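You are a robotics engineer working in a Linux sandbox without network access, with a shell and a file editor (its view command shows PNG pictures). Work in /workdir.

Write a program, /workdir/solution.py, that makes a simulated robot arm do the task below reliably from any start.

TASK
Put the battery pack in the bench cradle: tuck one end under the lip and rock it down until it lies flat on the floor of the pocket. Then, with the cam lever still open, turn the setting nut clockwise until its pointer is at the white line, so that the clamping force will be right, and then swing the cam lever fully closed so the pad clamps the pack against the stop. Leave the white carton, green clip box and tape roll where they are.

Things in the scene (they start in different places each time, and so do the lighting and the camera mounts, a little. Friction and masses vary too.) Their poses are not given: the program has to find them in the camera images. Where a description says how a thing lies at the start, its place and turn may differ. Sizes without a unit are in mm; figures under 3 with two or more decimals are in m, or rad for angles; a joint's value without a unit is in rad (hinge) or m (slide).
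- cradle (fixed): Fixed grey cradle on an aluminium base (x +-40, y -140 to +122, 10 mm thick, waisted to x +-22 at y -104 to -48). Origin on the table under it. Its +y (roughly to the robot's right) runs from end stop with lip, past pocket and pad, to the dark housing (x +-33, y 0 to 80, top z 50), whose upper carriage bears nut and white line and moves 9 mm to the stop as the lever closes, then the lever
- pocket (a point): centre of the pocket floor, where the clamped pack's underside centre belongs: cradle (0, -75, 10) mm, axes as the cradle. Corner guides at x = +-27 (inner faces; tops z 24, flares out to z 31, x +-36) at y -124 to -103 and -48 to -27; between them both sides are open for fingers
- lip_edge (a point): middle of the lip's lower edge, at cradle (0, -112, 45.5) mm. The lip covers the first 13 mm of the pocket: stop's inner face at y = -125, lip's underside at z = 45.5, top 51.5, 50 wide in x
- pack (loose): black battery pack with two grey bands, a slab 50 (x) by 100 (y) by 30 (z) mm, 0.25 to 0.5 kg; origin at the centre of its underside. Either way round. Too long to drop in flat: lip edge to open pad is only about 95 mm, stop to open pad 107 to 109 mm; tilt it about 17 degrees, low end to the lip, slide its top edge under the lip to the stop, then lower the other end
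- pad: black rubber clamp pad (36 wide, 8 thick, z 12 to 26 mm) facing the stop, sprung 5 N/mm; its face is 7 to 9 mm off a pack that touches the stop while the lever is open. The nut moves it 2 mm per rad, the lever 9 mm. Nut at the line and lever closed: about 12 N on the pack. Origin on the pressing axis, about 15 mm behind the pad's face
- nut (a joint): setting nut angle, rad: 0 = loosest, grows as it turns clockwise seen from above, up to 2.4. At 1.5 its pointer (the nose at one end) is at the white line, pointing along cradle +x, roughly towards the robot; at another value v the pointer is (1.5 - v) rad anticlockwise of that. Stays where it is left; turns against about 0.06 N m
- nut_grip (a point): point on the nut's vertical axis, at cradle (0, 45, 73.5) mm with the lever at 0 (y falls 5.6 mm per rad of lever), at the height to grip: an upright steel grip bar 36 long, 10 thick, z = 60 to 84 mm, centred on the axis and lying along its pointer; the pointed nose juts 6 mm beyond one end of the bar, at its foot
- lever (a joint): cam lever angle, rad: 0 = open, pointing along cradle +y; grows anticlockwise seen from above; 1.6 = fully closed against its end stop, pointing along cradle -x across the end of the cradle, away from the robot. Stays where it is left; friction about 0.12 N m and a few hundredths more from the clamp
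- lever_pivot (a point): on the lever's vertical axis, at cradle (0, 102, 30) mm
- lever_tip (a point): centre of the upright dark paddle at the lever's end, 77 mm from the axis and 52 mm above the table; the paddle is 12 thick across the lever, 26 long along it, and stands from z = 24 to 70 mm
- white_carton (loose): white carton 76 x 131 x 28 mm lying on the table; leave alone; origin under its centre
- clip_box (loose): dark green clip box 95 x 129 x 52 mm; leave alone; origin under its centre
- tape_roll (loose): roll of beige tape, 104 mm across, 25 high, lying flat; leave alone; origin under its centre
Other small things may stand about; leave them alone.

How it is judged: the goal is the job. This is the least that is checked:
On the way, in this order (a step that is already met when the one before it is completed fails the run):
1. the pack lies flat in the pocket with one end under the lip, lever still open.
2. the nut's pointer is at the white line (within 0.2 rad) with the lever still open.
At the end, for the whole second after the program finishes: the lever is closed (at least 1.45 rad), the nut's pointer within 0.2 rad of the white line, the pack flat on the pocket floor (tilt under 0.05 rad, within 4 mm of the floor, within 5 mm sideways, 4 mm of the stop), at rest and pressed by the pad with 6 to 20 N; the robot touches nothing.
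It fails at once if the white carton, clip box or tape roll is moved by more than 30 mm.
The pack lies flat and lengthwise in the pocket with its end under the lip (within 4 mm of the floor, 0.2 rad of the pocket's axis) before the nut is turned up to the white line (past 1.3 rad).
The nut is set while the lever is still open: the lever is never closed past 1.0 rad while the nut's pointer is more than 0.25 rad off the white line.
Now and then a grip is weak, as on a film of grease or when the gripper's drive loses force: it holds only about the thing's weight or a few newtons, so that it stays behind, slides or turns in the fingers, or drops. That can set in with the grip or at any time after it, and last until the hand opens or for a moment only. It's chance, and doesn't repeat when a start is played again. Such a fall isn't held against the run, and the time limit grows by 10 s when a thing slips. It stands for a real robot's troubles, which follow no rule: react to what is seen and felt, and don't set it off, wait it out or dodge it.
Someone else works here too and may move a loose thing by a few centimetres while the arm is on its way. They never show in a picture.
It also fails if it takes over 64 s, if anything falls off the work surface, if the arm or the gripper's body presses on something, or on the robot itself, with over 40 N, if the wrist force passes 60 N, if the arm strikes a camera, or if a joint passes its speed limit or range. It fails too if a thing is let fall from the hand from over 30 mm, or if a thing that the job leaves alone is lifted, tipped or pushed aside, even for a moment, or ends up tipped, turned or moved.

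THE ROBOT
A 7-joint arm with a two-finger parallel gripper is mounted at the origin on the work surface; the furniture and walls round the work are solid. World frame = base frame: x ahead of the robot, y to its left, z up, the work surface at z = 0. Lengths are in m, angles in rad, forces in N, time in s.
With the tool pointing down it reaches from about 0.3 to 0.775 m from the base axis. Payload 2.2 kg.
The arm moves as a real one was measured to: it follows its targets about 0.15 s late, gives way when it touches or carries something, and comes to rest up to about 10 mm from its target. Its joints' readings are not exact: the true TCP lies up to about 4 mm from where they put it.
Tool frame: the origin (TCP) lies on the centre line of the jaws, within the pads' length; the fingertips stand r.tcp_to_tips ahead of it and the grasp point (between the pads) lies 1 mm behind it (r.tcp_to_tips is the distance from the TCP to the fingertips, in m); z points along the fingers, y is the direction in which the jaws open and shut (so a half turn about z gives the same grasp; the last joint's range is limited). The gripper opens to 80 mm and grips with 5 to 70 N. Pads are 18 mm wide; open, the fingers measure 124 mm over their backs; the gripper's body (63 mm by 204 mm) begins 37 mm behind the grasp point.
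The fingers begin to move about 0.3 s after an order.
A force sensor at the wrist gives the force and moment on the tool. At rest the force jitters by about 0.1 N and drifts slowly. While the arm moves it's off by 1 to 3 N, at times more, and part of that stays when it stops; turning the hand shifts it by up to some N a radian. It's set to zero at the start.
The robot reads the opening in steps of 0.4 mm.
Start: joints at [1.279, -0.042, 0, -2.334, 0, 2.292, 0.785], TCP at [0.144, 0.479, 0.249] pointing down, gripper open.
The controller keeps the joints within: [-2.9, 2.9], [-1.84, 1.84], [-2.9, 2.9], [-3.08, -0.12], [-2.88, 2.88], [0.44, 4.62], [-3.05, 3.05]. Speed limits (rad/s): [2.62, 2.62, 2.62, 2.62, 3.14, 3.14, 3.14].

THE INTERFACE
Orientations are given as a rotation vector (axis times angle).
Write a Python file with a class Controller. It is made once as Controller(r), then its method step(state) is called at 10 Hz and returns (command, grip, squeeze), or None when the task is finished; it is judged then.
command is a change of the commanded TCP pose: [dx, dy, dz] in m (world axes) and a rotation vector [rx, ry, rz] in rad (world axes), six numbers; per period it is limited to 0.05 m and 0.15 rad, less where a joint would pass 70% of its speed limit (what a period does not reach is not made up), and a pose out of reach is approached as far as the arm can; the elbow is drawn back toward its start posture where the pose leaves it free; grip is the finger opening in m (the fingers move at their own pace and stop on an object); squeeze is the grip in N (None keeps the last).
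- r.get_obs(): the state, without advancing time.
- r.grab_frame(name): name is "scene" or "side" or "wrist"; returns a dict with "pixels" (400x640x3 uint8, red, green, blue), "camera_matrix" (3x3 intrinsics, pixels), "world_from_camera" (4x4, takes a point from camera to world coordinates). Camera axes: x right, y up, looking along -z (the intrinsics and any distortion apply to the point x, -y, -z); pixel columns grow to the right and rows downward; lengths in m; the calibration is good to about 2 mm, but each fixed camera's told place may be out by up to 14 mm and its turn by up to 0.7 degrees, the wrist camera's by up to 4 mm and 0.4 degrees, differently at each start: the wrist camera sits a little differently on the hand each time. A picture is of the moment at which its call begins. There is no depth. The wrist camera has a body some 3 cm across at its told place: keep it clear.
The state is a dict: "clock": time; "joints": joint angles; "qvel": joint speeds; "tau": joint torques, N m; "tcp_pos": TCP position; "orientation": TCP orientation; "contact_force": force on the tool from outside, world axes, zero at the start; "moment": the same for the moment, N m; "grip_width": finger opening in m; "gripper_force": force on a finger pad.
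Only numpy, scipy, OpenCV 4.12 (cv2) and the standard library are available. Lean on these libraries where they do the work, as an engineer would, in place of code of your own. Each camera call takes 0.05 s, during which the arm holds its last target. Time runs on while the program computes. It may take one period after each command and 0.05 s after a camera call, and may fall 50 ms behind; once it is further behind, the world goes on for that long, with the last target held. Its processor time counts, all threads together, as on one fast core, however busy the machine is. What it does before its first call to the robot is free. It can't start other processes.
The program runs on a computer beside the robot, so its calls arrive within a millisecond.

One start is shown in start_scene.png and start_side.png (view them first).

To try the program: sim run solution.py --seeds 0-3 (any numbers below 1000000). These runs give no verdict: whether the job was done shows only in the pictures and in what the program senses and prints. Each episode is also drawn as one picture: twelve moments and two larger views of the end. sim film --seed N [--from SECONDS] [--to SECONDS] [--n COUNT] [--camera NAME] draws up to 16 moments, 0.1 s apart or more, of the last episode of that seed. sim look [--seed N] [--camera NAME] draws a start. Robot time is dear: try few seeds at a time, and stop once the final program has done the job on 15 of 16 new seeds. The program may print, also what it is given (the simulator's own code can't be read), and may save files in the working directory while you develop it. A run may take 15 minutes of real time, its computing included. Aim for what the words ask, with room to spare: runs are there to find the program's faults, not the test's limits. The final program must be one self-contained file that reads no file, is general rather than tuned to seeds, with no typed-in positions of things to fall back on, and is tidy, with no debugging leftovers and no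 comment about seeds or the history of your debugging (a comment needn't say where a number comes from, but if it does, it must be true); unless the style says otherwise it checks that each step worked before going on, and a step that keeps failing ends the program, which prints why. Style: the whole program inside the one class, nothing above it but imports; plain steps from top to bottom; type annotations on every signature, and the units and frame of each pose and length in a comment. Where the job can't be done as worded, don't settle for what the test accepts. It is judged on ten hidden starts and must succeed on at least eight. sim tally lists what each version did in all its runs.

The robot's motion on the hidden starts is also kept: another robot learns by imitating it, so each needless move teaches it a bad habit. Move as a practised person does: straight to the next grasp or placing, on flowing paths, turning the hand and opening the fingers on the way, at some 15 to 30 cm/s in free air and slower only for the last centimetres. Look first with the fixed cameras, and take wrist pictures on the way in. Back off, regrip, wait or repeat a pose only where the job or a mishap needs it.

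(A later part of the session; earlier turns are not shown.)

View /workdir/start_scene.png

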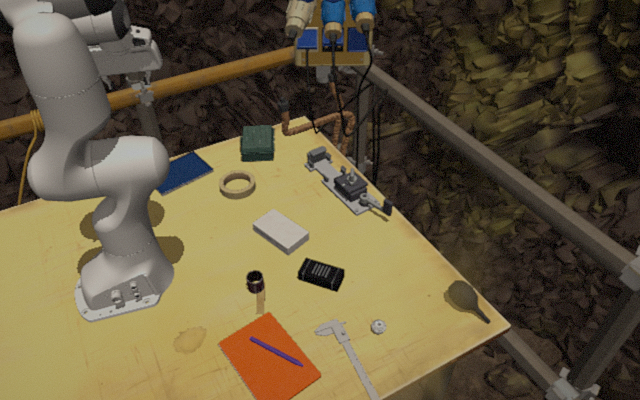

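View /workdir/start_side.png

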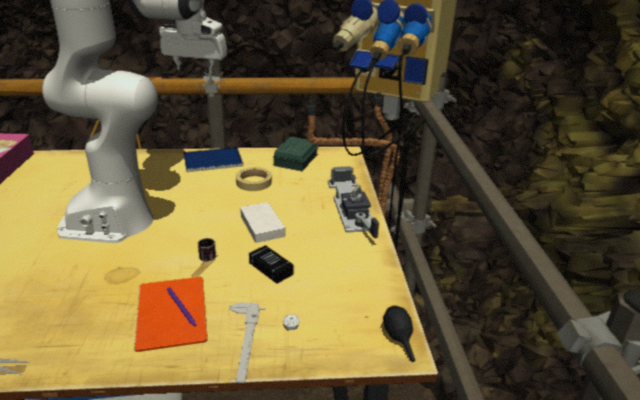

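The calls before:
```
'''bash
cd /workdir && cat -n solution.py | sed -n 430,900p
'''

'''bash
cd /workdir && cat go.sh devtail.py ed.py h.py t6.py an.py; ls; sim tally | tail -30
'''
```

```text
   430	            corners = wanted if corners is None else corners + np.clip(wanted - corners, -slew, slew)
   431	            degree = min(2, len(poses))
   432	            knots = np.r_[[0] * degree, np.linspace(0, 1, len(corners) - degree + 1), [1] * degree]
   433	            curve = BSpline(knots, np.c_[corners, (speeds[0], *speeds)], degree)
   434	
   435	            points = curve(grid)
   436	            moves = np.diff(points[:, :6], axis=0)
   437	            lengths = np.linalg.norm(moves * weights, axis=1) + 1e-9
   438	            turning = np.linalg.norm(moves[:, 3:], axis=1) / lengths + 1e-9
   439	            along = np.r_[0, np.cumsum(lengths)]
   440	            limits = np.minimum(np.r_[np.minimum(points[:-1, 6], 0.125 / self.span / turning), 1], 0.025 + 4 * (along[-1] - along))
   441	            here = np.interp(done, grid, along)
   442	            room = np.maximum(along - here - self.speed * self.span / 2, 0)
   443	            allowed = np.sqrt(limits ** 2 + 2 * self.ACCELERATION * room)[along >= here].min()
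   444	            self.speed = min(allowed, self.speed + self.ACCELERATION * self.span)
   445	            done = np.interp(here + self.speed * self.span, along, grid)
   446	            yield self.order(self.shifted(start, curve(done)[:6]))
   447	        self.speed = 0.0
   448	        return True
   449	
   450	    def hold(self, periods: int) -> Steps:
   451	        self.speed = 0.0
   452	        for _ in range(periods):
   453	            yield self.order(self.aim)
   454	
   455	    def close_fingers(self) -> Steps:
   456	        """Shuts the fingers and waits until they squeeze something or stop."""
   457	        self.opening = 0.0
   458	        yield from self.hold(4)
   459	        for _ in range(10):
   460	            width = self.state["grip_width"]
   461	            yield from self.hold(1)
   462	            if width - self.state["grip_width"] < 0.001 or self.state["gripper_force"] > 0.8 * self.squeeze:
   463	                break
   464	
   465	    def wait_for(self, condition: Callable[[], bool], periods: int) -> Steps:
   466	        """Holds the aim until the condition is met (True), for so many periods at most (False)."""
   467	        for _ in range(periods):
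   468	            if condition():
   469	                return True
   470	            yield from self.hold(1)
   471	        return condition()
   472	
   473	    def open_fingers(self, opening: float) -> Steps:
   474	        """Opens the fingers and waits until they are clear of what they held."""
   475	        self.opening, clear = opening, min(self.state["grip_width"] + 0.004, opening - 0.001)
   476	        yield from self.hold(3)
   477	        self.load, self.trim = 0.0, np.zeros(6)
   478	        yield from self.wait_for(lambda: self.state["grip_width"] > clear, 8)
   479	
   480	    def order(self, aim: Pose) -> Order:
   481	        """One period's command: the aim, plus offsets that make the arm follow it within a millimetre or two."""
   482	        tcp, joints = self.tcp(), self.state["joints"]
   483	        jacobian = self.jacobian(joints)
   484	        inverse = np.linalg.pinv(jacobian)
   485	        force = self.state["contact_force"] + (0, 0, self.load)
   486	        pressing = force * max(0, 1 - 4 / (np.linalg.norm(force) + 1e-9))
   487	        yielding = np.r_[pressing / 2000, 0, 0, 0]
   488	
   489	        # Feed forward how far the arm gives under joint friction, damping and the load.
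   490	        give = jacobian @ np.linalg.inv(np.diag(self.JOINT_STIFFNESS) + jacobian.T * self.TOOL_STIFFNESS @ jacobian)
   491	        elbow_drift = -0.2 * joints[2] * (np.eye(7) - inverse @ jacobian)[2]
   492	        to_go = inverse @ (self.offset(aim, tcp) + yielding) + elbow_drift
   493	        pace = self.offset(aim, self.aim) / self.span
   494	        torques = (0.92 * self.JOINT_FRICTION * np.tanh(to_go / 0.0025) + self.JOINT_DAMPING * (inverse @ pace)
   495	                   + jacobian.T @ (self.TOOL_DAMPING * pace) + jacobian[2] * self.load)
   496	        lead = give @ torques - self.DAMPING_LAG * pace
   497	
   498	        # Feed back the error that remains at low speed; in contact, yield to the force instead.
   499	        times, aims = zip(*self.aims)
   500	        behind = np.array([self.offset(pose, tcp) for pose in aims])
   501	        error = np.array([np.interp(self.state["clock"] - self.LAG, times, column) for column in behind.T])
   502	        error = yielding if self.anchored or pressing.any() else error
   503	        small, calm = np.clip(error, -self.USUAL_ERROR, self.USUAL_ERROR), 1 / (1 + (self.speed / 0.07) ** 2)
   504	        self.trim += 0.25 * calm * small - 0.09 * (1 - calm) * self.trim
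   505	        self.sent = self.shifted(self.sent, 0.3 * (small - error))  # a large error is motion the robot dropped
   506	
   507	        command = self.offset(self.shifted(aim, lead + self.trim + 0.2 * calm * small), self.sent)
   508	        command /= max(1, np.linalg.norm(command[:3]) / 0.05, np.linalg.norm(command[3:]) / 0.15)
   509	        self.aim, self.sent = aim, self.shifted(self.sent, command)
   510	        self.aims = self.aims[-3:] + [(self.r.get_obs()["clock"] + self.PERIOD, aim)]
   511	        return command, self.opening, self.squeeze
   512	
   513	    def jacobian(self, joints: np.ndarray) -> np.ndarray:
   514	        """The TCP's world velocity and turn rate per joint speed (6x7)."""
   515	        link, axes, origins = np.eye(4), [], []
   516	        for (along, twist, rise), angle in zip(self.LINKS, joints):
   517	            link = link @ self.pose((along, 0, 0), (twist * np.pi / 2, 0, 0)) @ self.pose((0, 0, rise), (0, 0, angle))
   518	            axes.append(link[:3, 2])
   519	            origins.append(link[:3, 3])
   520	        return np.hstack([np.cross(axes, self.state["tcp_pos"] - origins), axes]).T
   521	
   522	    # ------------------------------------------------------------------ finding things
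   523	
   524	    def calibrate_wrist_camera(self) -> None:
   525	        """Finds where the camera really sits on the hand, from the open fingertips in its picture."""
   526	        view = self.look()
   527	        seen, share, _ = self.fit(view, lambda tcp: self.fingertip_boxes(tcp, view.opening), view.tcp, [],
   528	                                  (0.004, 0.004, 0.004, 0, 0, 0), (24, 12, 4, 3), 0.0007)
   529	        self.mount, self.lens = np.linalg.inv(view.tcp) @ view.pose, view.matrix
   530	        if share > 0.6:
   531	            self.camera_error = (np.linalg.inv(view.tcp) @ seen)[:3, 3]
   532	
   533	    def survey(self) -> None:
   534	        """Finds the cradle, its lever, the pack and the carton with a fixed camera."""
   535	        for camera in ("scene", "side"):
   536	            view = self.look(camera)
   537	            cradle = self.search(view, self.cradle_boxes, self.pose((0.52, 0, 0), (0, 0, np.pi)), [],
   538	                                 np.linspace(-0.6, 0.6, 11), (0.22, 0.26), 0.004)
   539	            self.cradle, cradle_share, _ = self.fit(view, self.cradle_boxes, cradle, [], (0.02, 0.02, 0, 0, 0, 0.2), (3, 2))
   540	            pack, pack_share = self.search_table(view, self.pack_boxes)
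   541	            if cradle_share > 0.55 and pack_share > 0.85:
   542	                self.pack = self.handier_way_round(pack)
   543	                self.carton = np.linalg.inv(self.cradle) @ self.search_table(view, self.carton_boxes)[0]
   544	                self.sight_lever(view, 0, 0.3)
   545	                return
   546	        raise RuntimeError("the fixed cameras do not show both the cradle and the pack")
   547	
   548	    def search_table(self, view: SimpleNamespace, model: Model) -> tuple[Pose, float]:
   549	        """A slab lying anywhere in front of the arm: its pose, and the share of its outline that was found."""
   550	        guess = self.search(view, model, self.pose((0.47, -0.1, 0)), [], np.arange(16) * np.pi / 16, (0.27, 0.42), 0.004)
   551	        return self.fit(view, model, guess, [], (0.02, 0.02, 0, 0, 0, 0.2), (3, 2))[:2]
   552	
   553	    def find_fallen_pack(self, view: SimpleNamespace) -> bool:
   554	        """Finds the pack near its last known place, lying flat or propped up on something."""
   555	        others = self.finger_boxes(view.tcp, view.opening) + self.fixture_boxes()
   556	        best_share = 0.0
   557	        for height in (0, 0.02):
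   558	            guess = self.search(view, self.pack_boxes, self.pose((*self.pack[:2, 3], height)), [],
   559	                                np.arange(16) * np.pi / 16, (0.12, 0.12), 0.003)
   560	            for tilt in ((0, 0, 0), (0.3, 0, 0), (-0.3, 0, 0), (0, 0.4, 0), (0, -0.4, 0)):
   561	                pack, share, count = self.fit(view, self.pack_boxes, guess @ self.pose(turn=tilt), others,
   562	                                              (0.01, 0.01, 0.015, 0.3, 0.3, 0.2), (20, 12, 6, 3))
   563	                if count > 40 and share > best_share:
   564	                    best_share, best = share, pack
   565	                if best_share > 0.9:
   566	                    break
   567	            if best_share > 0.9:
   568	                break
   569	        if best_share < 0.65 or best[2, 2] < 0.75:
   570	            return False
   571	        self.pack, self.pack_seen = self.handier_way_round(best), True
   572	        return True
   573	
   574	    def sight_pack(self, view: SimpleNamespace) -> bool:
   575	        """Updates the pose of the pack lying on the table, and looks round for it if it has moved."""
   576	        others = self.finger_boxes(view.tcp, view.opening) + self.fixture_boxes()
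   577	        sigma = (0.01, 0.01, 0.0015, 0, 0, 0.1)
   578	        pack, share, count = self.fit(view, self.pack_boxes, self.pack, others, sigma)
   579	        if share < 0.8 or not self.pack_seen:
   580	            pack = self.search(view, self.pack_boxes, self.pack, [], np.linspace(-0.45, 0.45, 7), (0.07, 0.07), 0.003)
   581	            pack, share, count = self.fit(view, self.pack_boxes, pack, others, sigma)
   582	        if share < 0.7 or count < 30:
   583	            return False
   584	        self.pack, self.pack_seen = pack, True
   585	        return True
   586	
   587	    def pack_lost(self) -> bool:
   588	        """Takes a picture on the carry; True if the pack is gone or no longer held well enough to tuck."""
   589	        view = self.look()
   590	        others = self.finger_boxes(view.tcp, view.opening) + self.cradle_boxes(self.cradle)[3:5]
   591	        pack, share, count = self.fit(view, self.pack_boxes, view.tcp @ self.held, others,
   592	                                      (0.0005, 0.003, 0.003, 0.05, 0.0005, 0.005), (16, 5, 3), 0.002)
   593	        self.misses = 0 if share > 0.6 else self.misses + 1
   594	        if share > 0.7 and count > 60:
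   595	            self.pack, self.held = pack, np.linalg.inv(view.tcp) @ pack
   596	        boxes = self.pack_boxes(view.tcp @ self.held)
   597	        self.sight_cradle(view, boxes)
   598	        self.sight_nut(view, boxes)
   599	        grip = np.linalg.inv(self.held)
   600	        return self.misses > 1 or not self.holds_pack() or grip[2, 3] > 0.034 or abs(grip[1, 2]) > 0.45
   601	
   602	    def sight_seated(self, view: SimpleNamespace) -> bool:
   603	        """Whether the pack is seen lying flat on the pocket's floor with its end under the lip."""
   604	        others = self.finger_boxes(view.tcp, view.opening) + self.cradle_boxes(self.cradle)
   605	        pack, share, count = self.fit(view, self.pack_boxes, self.pocket(), others, (0.002, 0.003, 0.003, 0.05, 0.03, 0.02), step=0.002)
   606	        return share > 0.6 and count > 30 and self.is_seated(pack)
   607	
   608	    def sight_cradle(self, view: SimpleNamespace, pack: list[Box]) -> bool:
   609	        """Updates the cradle's pose."""
   610	        others = self.finger_boxes(view.tcp, view.opening) + pack + self.nut_boxes(self.nut_pose(self.nut))
   611	        cradle, sigma = self.cradle, (0.002, 0.002, 0.002, 0, 0, 0.01)
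   612	        if not self.cradle_seen:
   613	            cradle = self.search(view, self.cradle_boxes, cradle, others, [0], (0.045, 0.045), 0.003)
   614	            sigma = (0.01, 0.01, 0.002, 0, 0, 0.05)
   615	        cradle, share, count = self.fit(view, self.cradle_boxes, cradle, others, sigma, step=0.004)
   616	        if share < 0.6 or count < (30 if self.cradle_seen else 80):
   617	            return False
   618	        self.cradle, self.cradle_seen = cradle, True
   619	        return True
   620	
   621	    def sight_nut(self, view: SimpleNamespace, pack: list[Box]) -> None:
   622	        """Updates the nut's angle: each picture votes for the angles at which the bar's top stands out as an even strip."""
   623	        rim = self.apply(self.nut_pose(0), [(0.016 * np.cos(a), 0.016 * np.sin(a), 0.084) for a in np.arange(12) * np.pi / 6])
   624	        hidden = self.first_hit(view.pose[:3, 3], rim, self.finger_boxes(view.tcp, view.opening) + pack)[0] >= 0
   625	        if not self.cradle_seen or np.mean(self.in_picture(view, rim) & ~hidden) < 0.8:
   626	            return
   627	        # Four lines along the bar, nut frame: two on its top and one just off each edge.
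   628	        lines = [(x, y, 0.084) for y in (0.0015, -0.0015, 0.0075, -0.0075) for x in np.linspace(-0.014, 0.014, 12)]
   629	        pixels = self.project(view, np.array([self.apply(self.nut_pose(angle), lines) for angle in self.NUT_ANGLES]))
   630	        shade = cv2.remap(view.looks, pixels.astype(np.float32), None, cv2.INTER_LINEAR)[..., 0].reshape(-1, 4, 12)
   631	        steps = np.clip(shade[:, :2] - shade[:, 2:], -0.3, 0.3)
   632	        uneven = 4 * np.abs(np.diff(shade[:, :2])).mean((1, 2)) + np.abs(shade[:, 0] - shade[:, 1]).mean(1)
   633	        self.nut_votes += np.maximum(steps, -0.5 * steps).mean(2).sum(1) - uneven
   634	        self.nut = self.NUT_ANGLES[self.nut_votes.argmax()]
   635	
   636	    def refine_nut(self, view: SimpleNamespace) -> bool:
   637	        """Sharpens the nut's angle by fitting the bar's outline."""
   638	        others = self.finger_boxes(view.tcp, view.opening) + self.cradle_boxes(self.cradle)
   639	        nut, share, count = self.fit(view, self.nut_boxes, self.nut_pose(self.nut), others,
   640	                                     (0.001, 0.001, 0, 0, 0, 0.2), (12, 6, 3), 0.0015)
   641	        if share < 0.7 or count < 12:
   642	            return False
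   643	        self.nut = self.NUT_SET - self.offset(nut, self.cradle)[5]
   644	        return True
   645	
   646	    def sight_lever(self, view: SimpleNamespace, low: float, high: float) -> bool:
   647	        """Updates the lever's angle."""
   648	        others = self.finger_boxes(view.tcp, view.opening) + self.cradle_boxes(self.cradle)
   649	        lever = self.search(view, self.lever_boxes, self.lever_pose(0), others, np.arange(low, high, 0.05), (0.002, 0.002), 0.002)
< truncated lines 221-244 >
... 1.5, self.GREY),  # lip
   674	            (-27.5, 27.5, 0.5, 80, 9, 39, 2, self.DARK),  # housing
   675	            (-33, 33, 10 - slide, 76 - slide, 39, 50, 2, self.DARK),  # carriage
   676	            (27, 36, -124, -103, 9, 31, 0, self.MASK),  # guides
   677	            (-36, -27, -124, -103, 9, 31, 0, self.MASK),
   678	            (27, 36, -48, -27, 9, 31, 0, self.MASK),
   679	            (-36, -27, -48, -27, 9, 31, 0, self.MASK),
   680	            (-18, 18, -19, 0, 12, 26, 0, self.MASK),  # pad
   681	            (-13, 13, 89, 115, 9, 40, 0, self.MASK)])  # lever's hub
   682	
   683	    def nut_boxes(self, frame: Pose) -> list[Box]:
   684	        return self.boxes(frame, [(-18, 18, -5, 5, 60, 84, 2.5, self.METAL), (-16, 24, -14, 14, 50, 62, 0, self.MASK)])
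   685	
   686	    def lever_boxes(self, frame: Pose) -> list[Box]:
   687	        return self.boxes(frame, [(-5.5, 5.5, 14, 66, 25.5, 36.5, 5, self.GREY), (-6, 6, 64, 90, 24, 70, 3, self.DARK)])
   688	
   689	    def fixture_boxes(self) -> list[Box]:
   690	        return (self.cradle_boxes(self.cradle) + self.nut_boxes(self.nut_pose(self.nut))
   691	                + self.lever_boxes(self.lever_pose(self.lever)))
   692	
   693	    def pack_boxes(self, frame: Pose) -> list[Box]:
   694	        return self.boxes(frame, [(-25, 25, -50, 50, 0, 30, 2, self.BLACK)])
   695	
   696	    def carton_boxes(self, frame: Pose) -> list[Box]:
   697	        return self.boxes(frame, [(-38, 38, -65.5, 65.5, 0, 28, 1, self.METAL)])
   698	
   699	    def finger_boxes(self, tcp: Pose, opening: float) -> list[Box]:
   700	        """What the fingers hide from the wrist camera."""
   701	        y = opening * 500
   702	        return self.boxes(tcp, [(-10, 10, y - 1, y + 16, -10, 8, 0, self.MASK), (-10, 10, -y - 16, 1 - y, -10, 8, 0, self.MASK),
   703	                                (-12, 12, y - 1, y + 26, -45, -9, 0, self.MASK), (-12, 12, -y - 26, 1 - y, -45, -9, 0, self.MASK)])
   704	
   705	    def fingertip_boxes(self, tcp: Pose, opening: float) -> list[Box]:
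   706	        """Each fingertip as it shows in the picture: rubber, metal back, and masks on the uneven parts."""
   707	        y = opening * 500
   708	        rows = [(-9.9, 9.9, y, y + 9, -13, 4.9, 0.3, self.BLACK), (-9.9, 9.9, y + 8.5, y + 14, -13, 4.9, 0.3, self.METAL),
   709	                (-12, 11, y - 3, y + 2, -45, 6, 0, self.MASK), (-11, 10.1, y, y + 26, -45, -12, 0, self.MASK)]
   710	        return self.boxes(tcp, rows + [(*row[:2], -row[3], -row[2], *row[4:]) for row in rows])
   711	
   712	    # ------------------------------------------------------------------ fitting models to pictures
   713	
   714	    def look(self, camera: str = "wrist") -> SimpleNamespace:
   715	        """A picture with its camera pose (x right, y down, z ahead) and the hand's pose at that moment."""
   716	        state = self.r.get_obs()
   717	        frame = self.r.grab_frame(camera)
   718	        rgb = cv2.GaussianBlur(frame["pixels"].astype(np.float32), (5, 5), 0.7)
   719	        red, green, blue = cv2.split(rgb)
   720	        bright = cv2.max(red, green) + 12
   721	        looks = cv2.merge([cv2.log(bright) / 1.5, np.clip((cv2.min(red, green) - blue) / bright / 0.35, 0, 1)])
   722	        tcp, pose = self.pose(state["tcp_pos"], state["orientation"]), frame["world_from_camera"] @ np.diag([1, -1, -1, 1])
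   723	        if camera == "wrist":
   724	            pose[:3, 3] -= tcp[:3, :3] @ self.camera_error
   725	        return SimpleNamespace(rgb=rgb, looks=looks, matrix=frame["camera_matrix"], pose=pose, tcp=tcp, opening=state["grip_width"])
   726	
   727	    def project(self, view: SimpleNamespace, points: np.ndarray) -> np.ndarray:
   728	        """Pixels of world points."""
   729	        rays = (points - view.pose[:3, 3]) @ view.pose[:3, :3] @ view.matrix.T
   730	        return rays[..., :2] / np.maximum(rays[..., 2:], 1e-3)
   731	
   732	    def in_picture(self, view: SimpleNamespace, points: np.ndarray) -> np.ndarray:
   733	        pixels = self.project(view, points)
   734	        return ((pixels > 3) & (pixels < (636, 396))).all(-1)
   735	
   736	    def in_sight(self, frame: Pose, points: Sequence[Any]) -> bool:
   737	        """Whether a wrist picture taken now would hold these points of a frame."""
   738	        view = SimpleNamespace(pose=self.tcp() @ self.mount, matrix=self.lens)
   739	        return bool(self.in_picture(view, self.apply(frame, points)).all())
   740	
   741	    def first_hit(self, eye: np.ndarray, points: np.ndarray, boxes: list[Box]) -> tuple[np.ndarray, np.ndarray]:
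   742	        """The first box on the ray to each world point (-1: none), and its distance over the point's."""
   743	        frames, half, radius, _ = map(np.array, zip(*boxes))
   744	        axes = frames[:, :3, :3].transpose(2, 0, 1)
   745	        start = (axes * (eye - frames[:, :3, 3])).sum(2, keepdims=True)
   746	        slowness = 1 / (axes @ (points - eye).T + 1e-12)
   747	        middle, spread = -start * slowness, (half.T - 0.3 * radius)[..., None] * np.abs(slowness)
   748	        near, far = (middle - spread).max(0), (middle + spread).min(0)
   749	        near[(near > far) | (far < 0)] = np.inf
   750	        return np.where(np.isfinite(near.min(0)), near.argmin(0), -1), near.min(0)
   751	
   752	    def outline(self, view: SimpleNamespace, boxes: list[Box], others: list[Box],
   753	                step: float) -> tuple[np.ndarray, np.ndarray, np.ndarray]:
   754	        """World points on the boxes' unhidden outline, its outward normals in the picture, and the change of look across it."""
   755	        eye = view.pose[:3, 3]
   756	        frames, half, radius, finish = map(np.array, zip(*boxes))
   757	        core = half - radius[:, None]
   758	        local_eye = np.einsum("bij,bi->bj", frames[:, :3, :3], eye - frames[:, :3, 3])
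   759	        one_face_shows = (self.EDGES * local_eye[:, None] > core[:, None]).sum(2) == 1
   760	        box, edge = np.nonzero(one_face_shows & (finish != self.MASK)[:, None])
   761	        counts = (2 * core[box, edge // 4] / step).astype(int) + 1
   762	        spread = np.concatenate([(2 * np.arange(n) + 1) / n - 1 for n in counts])
   763	        box, edge = np.repeat(box, counts), np.repeat(edge, counts)
   764	        along = np.eye(3)[edge // 4]
   765	        points = (self.EDGES[edge] + along * spread[:, None]) * core[box]
   766	        out = np.cross(along, local_eye[box] - points)
   767	        out *= (np.sign((out * self.EDGES[edge]).sum(1)) / np.linalg.norm(out, axis=1))[:, None]
   768	        points, out, along = (np.einsum("nij,nj->ni", frames[box, :3, :3], v) for v in (points, out, along))
   769	        points += frames[box, :3, 3] + radius[box, None] * out
   770	
   771	        finishes = np.array([b[3] for b in boxes + others] + [self.TABLE])
   772	        inside, _ = self.first_hit(eye, points - 0.0015 * out, boxes + others)
   773	        outside, depth = self.first_hit(eye, points + 0.0015 * out, boxes + others)
   774	        change = self.LOOKS[finishes[outside]] - self.LOOKS[finish[box]]
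   775	        keep = (inside == box) & (depth > 0.97) & (finishes[outside] != self.MASK) & change.any(1)
   776	        points, out, along, change = points[keep], out[keep], along[keep], change[keep]
   777	
   778	        pixels = self.project(view, points)
   779	        normals = (self.project(view, points + 1e-4 * along) - pixels)[:, ::-1] * (1, -1)
   780	        normals *= np.sign(((self.project(view, points + 1e-4 * out) - pixels) * normals).sum(1))[:, None]
   781	        return points, *(v / (np.linalg.norm(v, axis=1, keepdims=True) + 1e-12) for v in (normals, change))
   782	
   783	    def search(self, view: SimpleNamespace, model: Model, guess: Pose, others: list[Box],
   784	               turns: Sequence[float], span: tuple[float, float], cell: float) -> Pose:
   785	        """The best match among turns about z and shifts of up to span in world x and y, on a grid of cell m."""
   786	        eye, boxes = view.pose[:3, 3], model(guess)
   787	        radius = max(np.linalg.norm(b[0][:2, 3] - guess[:2, 3]) + np.linalg.norm(b[1]) for b in boxes)
   788	        border, reach = int((radius + 0.05) / cell), np.rint(np.array(span) / cell).astype(int)
   789	        level = boxes[0][0][2, 3] + 0.01
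   790	        focal = (eye[2] - level) / cell
   791	        centre = reach + border - (guess[:2, 3] - eye[:2]) * (1, -1) / cell
   792	        plan = SimpleNamespace(pose=self.pose(eye, (np.pi, 0, 0)),
   793	                               matrix=np.array([[focal, 0, centre[0]], [0, focal, centre[1]], [0, 0, 1]]))
   794	        warp = plan.matrix @ plan.pose[:3, :3].T @ view.pose[:3, :3] @ np.linalg.inv(view.matrix)
   795	        looks = cv2.warpPerspective(view.looks, warp, tuple(2 * (reach + border) + 1), borderMode=cv2.BORDER_REPLICATE)
   796	        looks = cv2.GaussianBlur(looks, (0, 0), 1.0)
   797	        slopes = np.array([*cv2.split(cv2.Sobel(looks, -1, 1, 0)), *cv2.split(cv2.Sobel(looks, -1, 0, 1))])
   798	        slopes /= np.sqrt((slopes ** 2).sum(0) + 0.4)
   799	        shifts = np.lib.stride_tricks.sliding_window_view(slopes, tuple(2 * reach[::-1] + 1), (1, 2))
   800	
   801	        best_score, best = -np.inf, guess
   802	        for turn in turns:
   803	            pose = self.shifted(guess, (0, 0, 0, 0, 0, turn))
   804	            points, normals, change = self.outline(plan, model(pose), others, min(3 * cell, radius / 8))
   805	            cells = np.clip(np.rint(self.project(plan, points)).astype(int) - reach, 0, 2 * border)
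   806	            weights = (normals[:, :, None] * change[:, None]).reshape(-1, 4).astype(np.float32) / (len(points) + 5)
   807	            score = np.zeros(shifts.shape[3:], np.float32)
   808	            for (u, v), weight in zip(cells, weights):
   809	                score += np.einsum("c,cij->ij", weight, shifts[:, v, u])
   810	            _, top, _, (u, v) = cv2.minMaxLoc(score)
   811	            if top > best_score:
   812	                best_score, best = top, self.raised(pose, 0)
   813	                best[:2, 3] += (u - reach[0]) * cell, (reach[1] - v) * cell
   814	        return best
   815	
   816	    def fit(self, view: SimpleNamespace, model: Model, guess: Pose, others: list[Box], sigma: Sequence[float],
   817	            reaches: Sequence[int] = (10, 5, 3), step: float = 0.003) -> tuple[Pose, float, int]:
   818	        """Pulls a model's outline onto the picture's edges, looking reaches[i] pixels to each side in round i.
   819	
   820	        sigma is the doubt in the guess: shifts and turns in the model's own frame.
   821	        Returns the pose, and the share and number of outline points that found their edge.
   822	        """
   823	        pose, total, scales = guess, np.zeros(6), np.array(sigma, float)
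   824	        for reach in reaches:
   825	            points, normals, change = self.outline(view, model(pose), others, step)
   826	            seen = self.in_picture(view, points)
   827	            if seen.sum() < 12:
   828	                return guess, 0.0, 0
   829	            points, normals, change = points[seen], normals[seen], change[seen]
   830	            pixels = self.project(view, points)
   831	            gaps, trust = self.find_edges(view, pixels, normals, change, reach)
   832	            local = self.apply(np.linalg.inv(pose), points)
   833	            nudged = np.array([self.apply(pose @ self.pose(d[:3], d[3:]), local) for d in 1e-5 * np.eye(6)])
   834	            jacobian = ((self.project(view, nudged) - pixels) * normals).sum(2).T * 1e5 * scales
   835	            move = np.zeros(6)
   836	            for tolerance in np.geomspace(reach, max(reach / 5, 0.8), 5):
   837	                weighted = jacobian.T * trust / (1 + ((gaps - jacobian @ move) / tolerance) ** 2) ** 2 / 6
   838	                move = np.linalg.solve(weighted @ jacobian + np.eye(6), weighted @ gaps - total)
   839	            total += move
   840	            pose = guess @ self.pose(*np.split(total * scales, 2))
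   841	        found = (trust > 0.3) & (np.abs(gaps - jacobian @ move) < 1.5)
   842	        return pose, found.mean(), int(found.sum())
   843	
   844	    def find_edges(self, view: SimpleNamespace, pixels: np.ndarray, normals: np.ndarray, change: np.ndarray,
   845	                   reach: int) -> tuple[np.ndarray, np.ndarray]:
   846	        """Distance in pixels along each normal to the edge that shows the expected change, and its clarity (0 to 1)."""
   847	        offsets = np.arange(-reach - 2, reach + 2.01, 0.5)
   848	        lines = (pixels[:, None] + normals[:, None] * offsets[:, None]).astype(np.float32)
   849	        looks, rgb = (cv2.remap(image, lines, None, cv2.INTER_LINEAR, borderMode=cv2.BORDER_REPLICATE)
   850	                      for image in (view.looks, view.rgb))
   851	        profile = (looks * change[:, None]).sum(2)
   852	        rise = profile[:, 8:] - profile[:, :-8]
   853	        best = (np.minimum(rise, 1) * (1 - 0.4 * (offsets[4:-4] / reach) ** 2)).argmax(1)[:, None]
   854	        steepness = (np.diff(rgb, axis=1) ** 2).sum(2) * (np.diff(profile, axis=1) > 0) + 1e-9
   855	        window = best + np.arange(8)
   856	        gaps = np.average(offsets[window] + 0.25, 1, np.take_along_axis(steepness, window, 1))
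   857	        return gaps, np.clip((np.take_along_axis(rise, best, 1)[:, 0] - 0.12) / 0.25, 0, 1)
   858	
   859	    # ------------------------------------------------------------------ pose arithmetic
   860	
   861	    def tcp(self) -> Pose:
   862	        return self.pose(self.state["tcp_pos"], self.state["orientation"])
   863	
   864	    def pose(self, place: Sequence[float] = (0, 0, 0), turn: Sequence[float] = (0, 0, 0)) -> Pose:
   865	        """Pose from a position and a rotation vector."""
   866	        pose = np.eye(4)
   867	        pose[:3, :3], pose[:3, 3] = cv2.Rodrigues(np.array(turn, float))[0], place
   868	        return pose
   869	
   870	    def apply(self, pose: Pose, points: Sequence[float] | np.ndarray) -> np.ndarray:
   871	        return np.asarray(points) @ pose[:3, :3].T + pose[:3, 3]
   872	
   873	    def offset(self, pose: Pose, base: Pose) -> np.ndarray:
   874	        """Shift and rotation vector, in world axes, that take base to pose."""
   875	        return np.r_[pose[:3, 3] - base[:3, 3], Rotation.from_matrix(pose[:3, :3] @ base[:3, :3].T).as_rotvec()]
   876	
   877	    def shifted(self, base: Pose, offset: Sequence[float] | np.ndarray) -> Pose:
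   878	        """base moved by a shift and a rotation vector in world axes."""
   879	        pose = self.pose(base[:3, 3] + offset[:3], offset[3:])
   880	        pose[:3, :3] = pose[:3, :3] @ base[:3, :3]
   881	        return pose
   882	
   883	    def raised(self, pose: Pose, height: float) -> Pose:
   884	        return self.shifted(pose, (0, 0, height, 0, 0, 0))
```

```text
cd /workdir; cat solution.py devtail.py > dev.py; sim run dev.py --seeds $1


import pickle, time, traceback, inspect, os
_Base = Controller
DEV_STOP=float(open('stop.txt').read())
class _Rec:
    def __init__(s, r, frames): s.r=r; s.frames=frames; s.tcp_to_tips=r.tcp_to_tips
    def get_obs(s): return s.r.get_obs()
    def grab_frame(s, n):
        st=s.r.get_obs(); f=s.r.grab_frame(n); s.frames.append(dict(f, s=st, name=n, fits=[])); return f
class Controller(_Base):
    def __init__(self, r):
        self.frames=[]; self.log=[]; self.notes=[]
        super().__init__(_Rec(r,self.frames))
    def fit(self, view, model, guess, others, *a, **k):
        out=super().fit(view,model,guess,others,*a,**k)
        import sys; self.frames[-1]['campose']=view.pose
        self.frames[-1]['fits'].append(dict(who=sys._getframe(1).f_code.co_name,guess=guess,out=out,boxes=model(out[0]),others=others))
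        return out
    def step(self, s):
        t=time.process_time()
        try: o=super().step(s)
        except Exception: traceback.print_exc(); print(traceback.format_exc()); o=None
        g=self.job; names=[]
        while g is not None and getattr(g,'gi_frame',None) is not None: names+=[g.gi_code.co_name]*(g.gi_code.co_name!='place_pack'); g=g.gi_yieldfrom
        self.log.append(dict(s=s,aim=self.aim,sent=self.sent,load=self.load,trim=self.trim.copy(),ph='/'.join(names[1:]),cpu=time.process_time()-t,cradle=self.cradle,pack=self.pack,held=self.held.copy(),nut=self.nut,lever=self.lever,op=self.opening,v=self.speed))
        if o is None or s['clock']>DEV_STOP:
            key=int(abs([f for f in self.frames if f['name']=='scene'][0]['world_from_camera'][0,3])*1e6)
            ph=[];[ph.append((l['ph'].split('/')[0],round(l['s']['clock'],1))) for l in self.log if not ph or ph[-1][0]!=l['ph'].split('/')[0]]
            print('key',key,ph,'nut %.2f lever %.2f'%(self.nut,self.lever))
            for old in __import__('glob').glob(f'data/run_{key}.*'): os.remove(old)
            pickle.dump(dict(log=self.log,fr=self.frames[:70],ce=self.camera_error),open(f'data/run_{key}.pkl','wb'))
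            for i in range(70,len(self.frames),70): pickle.dump(self.frames[i:i+70],open(f'data/run_{key}.x{i:03d}','wb'))
            return None
        return o
import re
def sub(a,b,n=1):
    s=open('solution.py').read();assert s.count(a)>=1,a;assert n==0 or s.count(a)==n,(s.count(a),a);open('solution.py','w').write(s.replace(a,b))
def meth(name,new):
    s=open('solution.py').read();m=re.search(r'    def %s\(.*?(?=\n    def |\n    # -----|\Z)'%name,s,re.S);assert m,name
    open('solution.py','w').write(s[:m.start()]+new.strip('\n')+'\n'+s[m.end():])
import os
os.environ['OMP_NUM_THREADS']='1';os.environ['OPENBLAS_NUM_THREADS']='1'
import pickle,cv2,numpy as np,glob,time
cv2.setNumThreads(1)
np.set_printoptions(precision=4,suppress=True,linewidth=200)
from scipy.spatial.transform import Rotation as R
def starts(): return [pickle.load(open(k,'rb')) for k in sorted(glob.glob('data/start*.pkl'),key=lambda s:int(s[10:-4]))]
def tcp(s):
    T=np.eye(4);T[:3,:3]=R.from_rotvec(s['orientation']).as_matrix();T[:3,3]=s['tcp_pos'];return T
def xy(T): return np.r_[T[:3,3]*1e3,np.arctan2(T[1,0],T[0,0])%(2*np.pi)].round(3)
def draw(c,v,sets,s=2):
    im=cv2.resize((255*(v.rgb[:,:,::-1]/255)**.7).astype('u1'),None,fx=s,fy=s,interpolation=cv2.INTER_CUBIC)
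    for b,o in sets:
        p,a,ch=c.outline(v,b,o,0.003)
        for q in c.project(v,p):
            if abs(q).max()<2000: cv2.circle(im,tuple(((q+.5)*s-.5).round().astype(int).tolist()),1,(0,0,255),-1)
    return im
def sheet(ims,n,name):
    ims=list(ims)
    while len(ims)%n: ims.append(ims[0]*0)
    cv2.imwrite(name,np.vstack([np.hstack(ims[i:i+n]) for i in range(0,len(ims),n)]))

def runlog(key):
    d=pickle.load(open(f'data/run_{key}.pkl','rb'))
    for x in sorted(glob.glob(f'data/run_{key}.x*')): d['fr']+=pickle.load(open(x,'rb'))
    return d
from h import *
from solution import Controller
class Fake:
    def __init__(s,d): s.d=d
    def get_obs(s): return s.d['s']
    def grab_frame(s,n): return s.d[n]
for i,d in enumerate(starts()):
    c=Controller(Fake(d));c.survey();c.pack=c.handier_way_round(c.pack);t=time.time();c.choose_grasp();t=time.time()-t
    tops = np.vstack([c.apply(frame, (c.EDGES + np.eye(3).repeat(4, 0) * end) * half) for frame, half, _, _ in c.fixture_boxes() for end in (-1, 1)])
    local = c.apply(np.linalg.inv(c.pack @ c.grasp), tops);room = np.maximum((np.abs(local[:, :2]) - (0.032, 0.102)).max(1), local[:, 2] + 0.038).min()
    print(i,int(abs(d['scene']['world_from_camera'][0,3])*1e6),xy(c.cradle),'lever %.2f'%c.lever,'shift %.3f pitch %.2f room %.1f'%(c.grasp[1,3],c.grasp[1,2],room*1e3),'%.3f'%t)
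from h import *
import sys
from solution import Controller
c=Controller(None)
d=runlog(sys.argv[1]);t0,t1=map(float,sys.argv[2:4])
np.set_printoptions(precision=1,suppress=True,linewidth=250)
def f(a,n=1): return '['+' '.join(f'{x:{5+n}.{n}f}' for x in a)+']'
def rel(P,B): 
    M=np.linalg.inv(B)@P;return np.r_[M[:3,3],R.from_matrix(M[:3,:3]).as_rotvec()]*1e3
L=d['log'];ev=[]
for i,l in enumerate(L):
    s=l['s'];C=l['cradle'];T=tcp(s);e=c.offset(T,L[max(i-1,0)]['aim'])*1e3;Rc=C[:3,:3]
    ev.append((s['clock'],f"{l['ph'][:22]:22s} tcp{f((np.linalg.inv(C)@T)[:3,3]*1e3)} e{f(e[:3]@Rc)}{f(e[3:]@Rc,0)} trim{f(l['trim'][:3]@Rc*1e3)} F{f(s['contact_force']@Rc)} w{s['grip_width']*1e3:.1f} g{s['gripper_force']:.0f} v{l['v']:.2f} cpu{l['cpu']:.3f}"+(f" pk{f(rel(T@l['held'],C@c.pose((0,-.075,.01))))}" if l['ph'][:4] in('carr','slid','rock','back','rele') else '')))
for fr in d['fr']:
    for q in fr['fits']:
        P=q['out'][0];x=rel(P,tcp(fr['s'])@c.HAND) if 'lost' in q['who'] else np.r_[xy(P)[:3],xy(P)[3]*1e3,P[2,:2]*1e3]
        ev.append((fr['s']['clock']+.001,f"      {q['who']} {f(x)} {q['out'][1]:.2f} {q['out'][2]}"))
for t,s in sorted(ev,key=lambda e:e[0]):
    if t0<=t<=t1 and (len(sys.argv)<5 or sys.argv[4] in s): print(f'{t:5.2f}',s)
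an.py
b2.py
bench.py
data
dev.py
devtail.py
e1.py
e2.py
e3.py
e4.py
e5.py
e6.py
e7.py
e8.py
ed.py
go.sh
h.py
id1.py
id2.py
id3.py
ik.py
pics
probe0.py
probe1.py
probe2.py
probe2b.py
pv.py
pz.py
solution.py
start_scene.png
start_side.png
stop.txt
t1.py
t10.py
t11.py
t2.py
t3.py
t4.py
t5.py
t6.py
t7.py
t8.py
t9.py
v.py
vis.py
version 1, probe0.py: 24 runs, on seeds 0-23; peak wrist force 0 N, highest fall 0 mm, largest shift of a thing to be left alone 0 mm
version 2, probe1.py: 3 runs, on seeds 0-2; peak wrist force 2 N, highest fall 0 mm, largest shift of a thing to be left alone 0 mm
version 3, dev.py: 1 runs, on seeds 1; peak wrist force 23 N, highest fall 0 mm, largest shift of a thing to be left alone 0 mm
version 4, dev.py: 1 runs, on seeds 1; peak wrist force 16 N, highest fall 4 mm, largest shift of a thing to be left alone 0 mm
version 5, dev.py: 4 runs, on seeds 0-3; peak wrist force 23 N, highest fall 2 mm, largest shift of a thing to be left alone 0 mm
version 6, dev.py: 6 runs, on seeds 8-13; peak wrist force 8 N, highest fall 0 mm, largest shift of a thing to be left alone 0 mm
version 7, dev.py: 1 runs, on seeds 12; peak wrist force 7 N, highest fall 0 mm, largest shift of a thing to be left alone 0 mm
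version 8, dev.py: 10 runs, on seeds 14-23; peak wrist force 40 N, highest fall 0 mm, largest shift of a thing to be left alone 0 mm
version 9, probe2b.py: 1 runs, on seeds 2; peak wrist force 1 N, highest fall 0 mm, largest shift of a thing to be left alone 0 mm
The program as it stands hasn't run.
```

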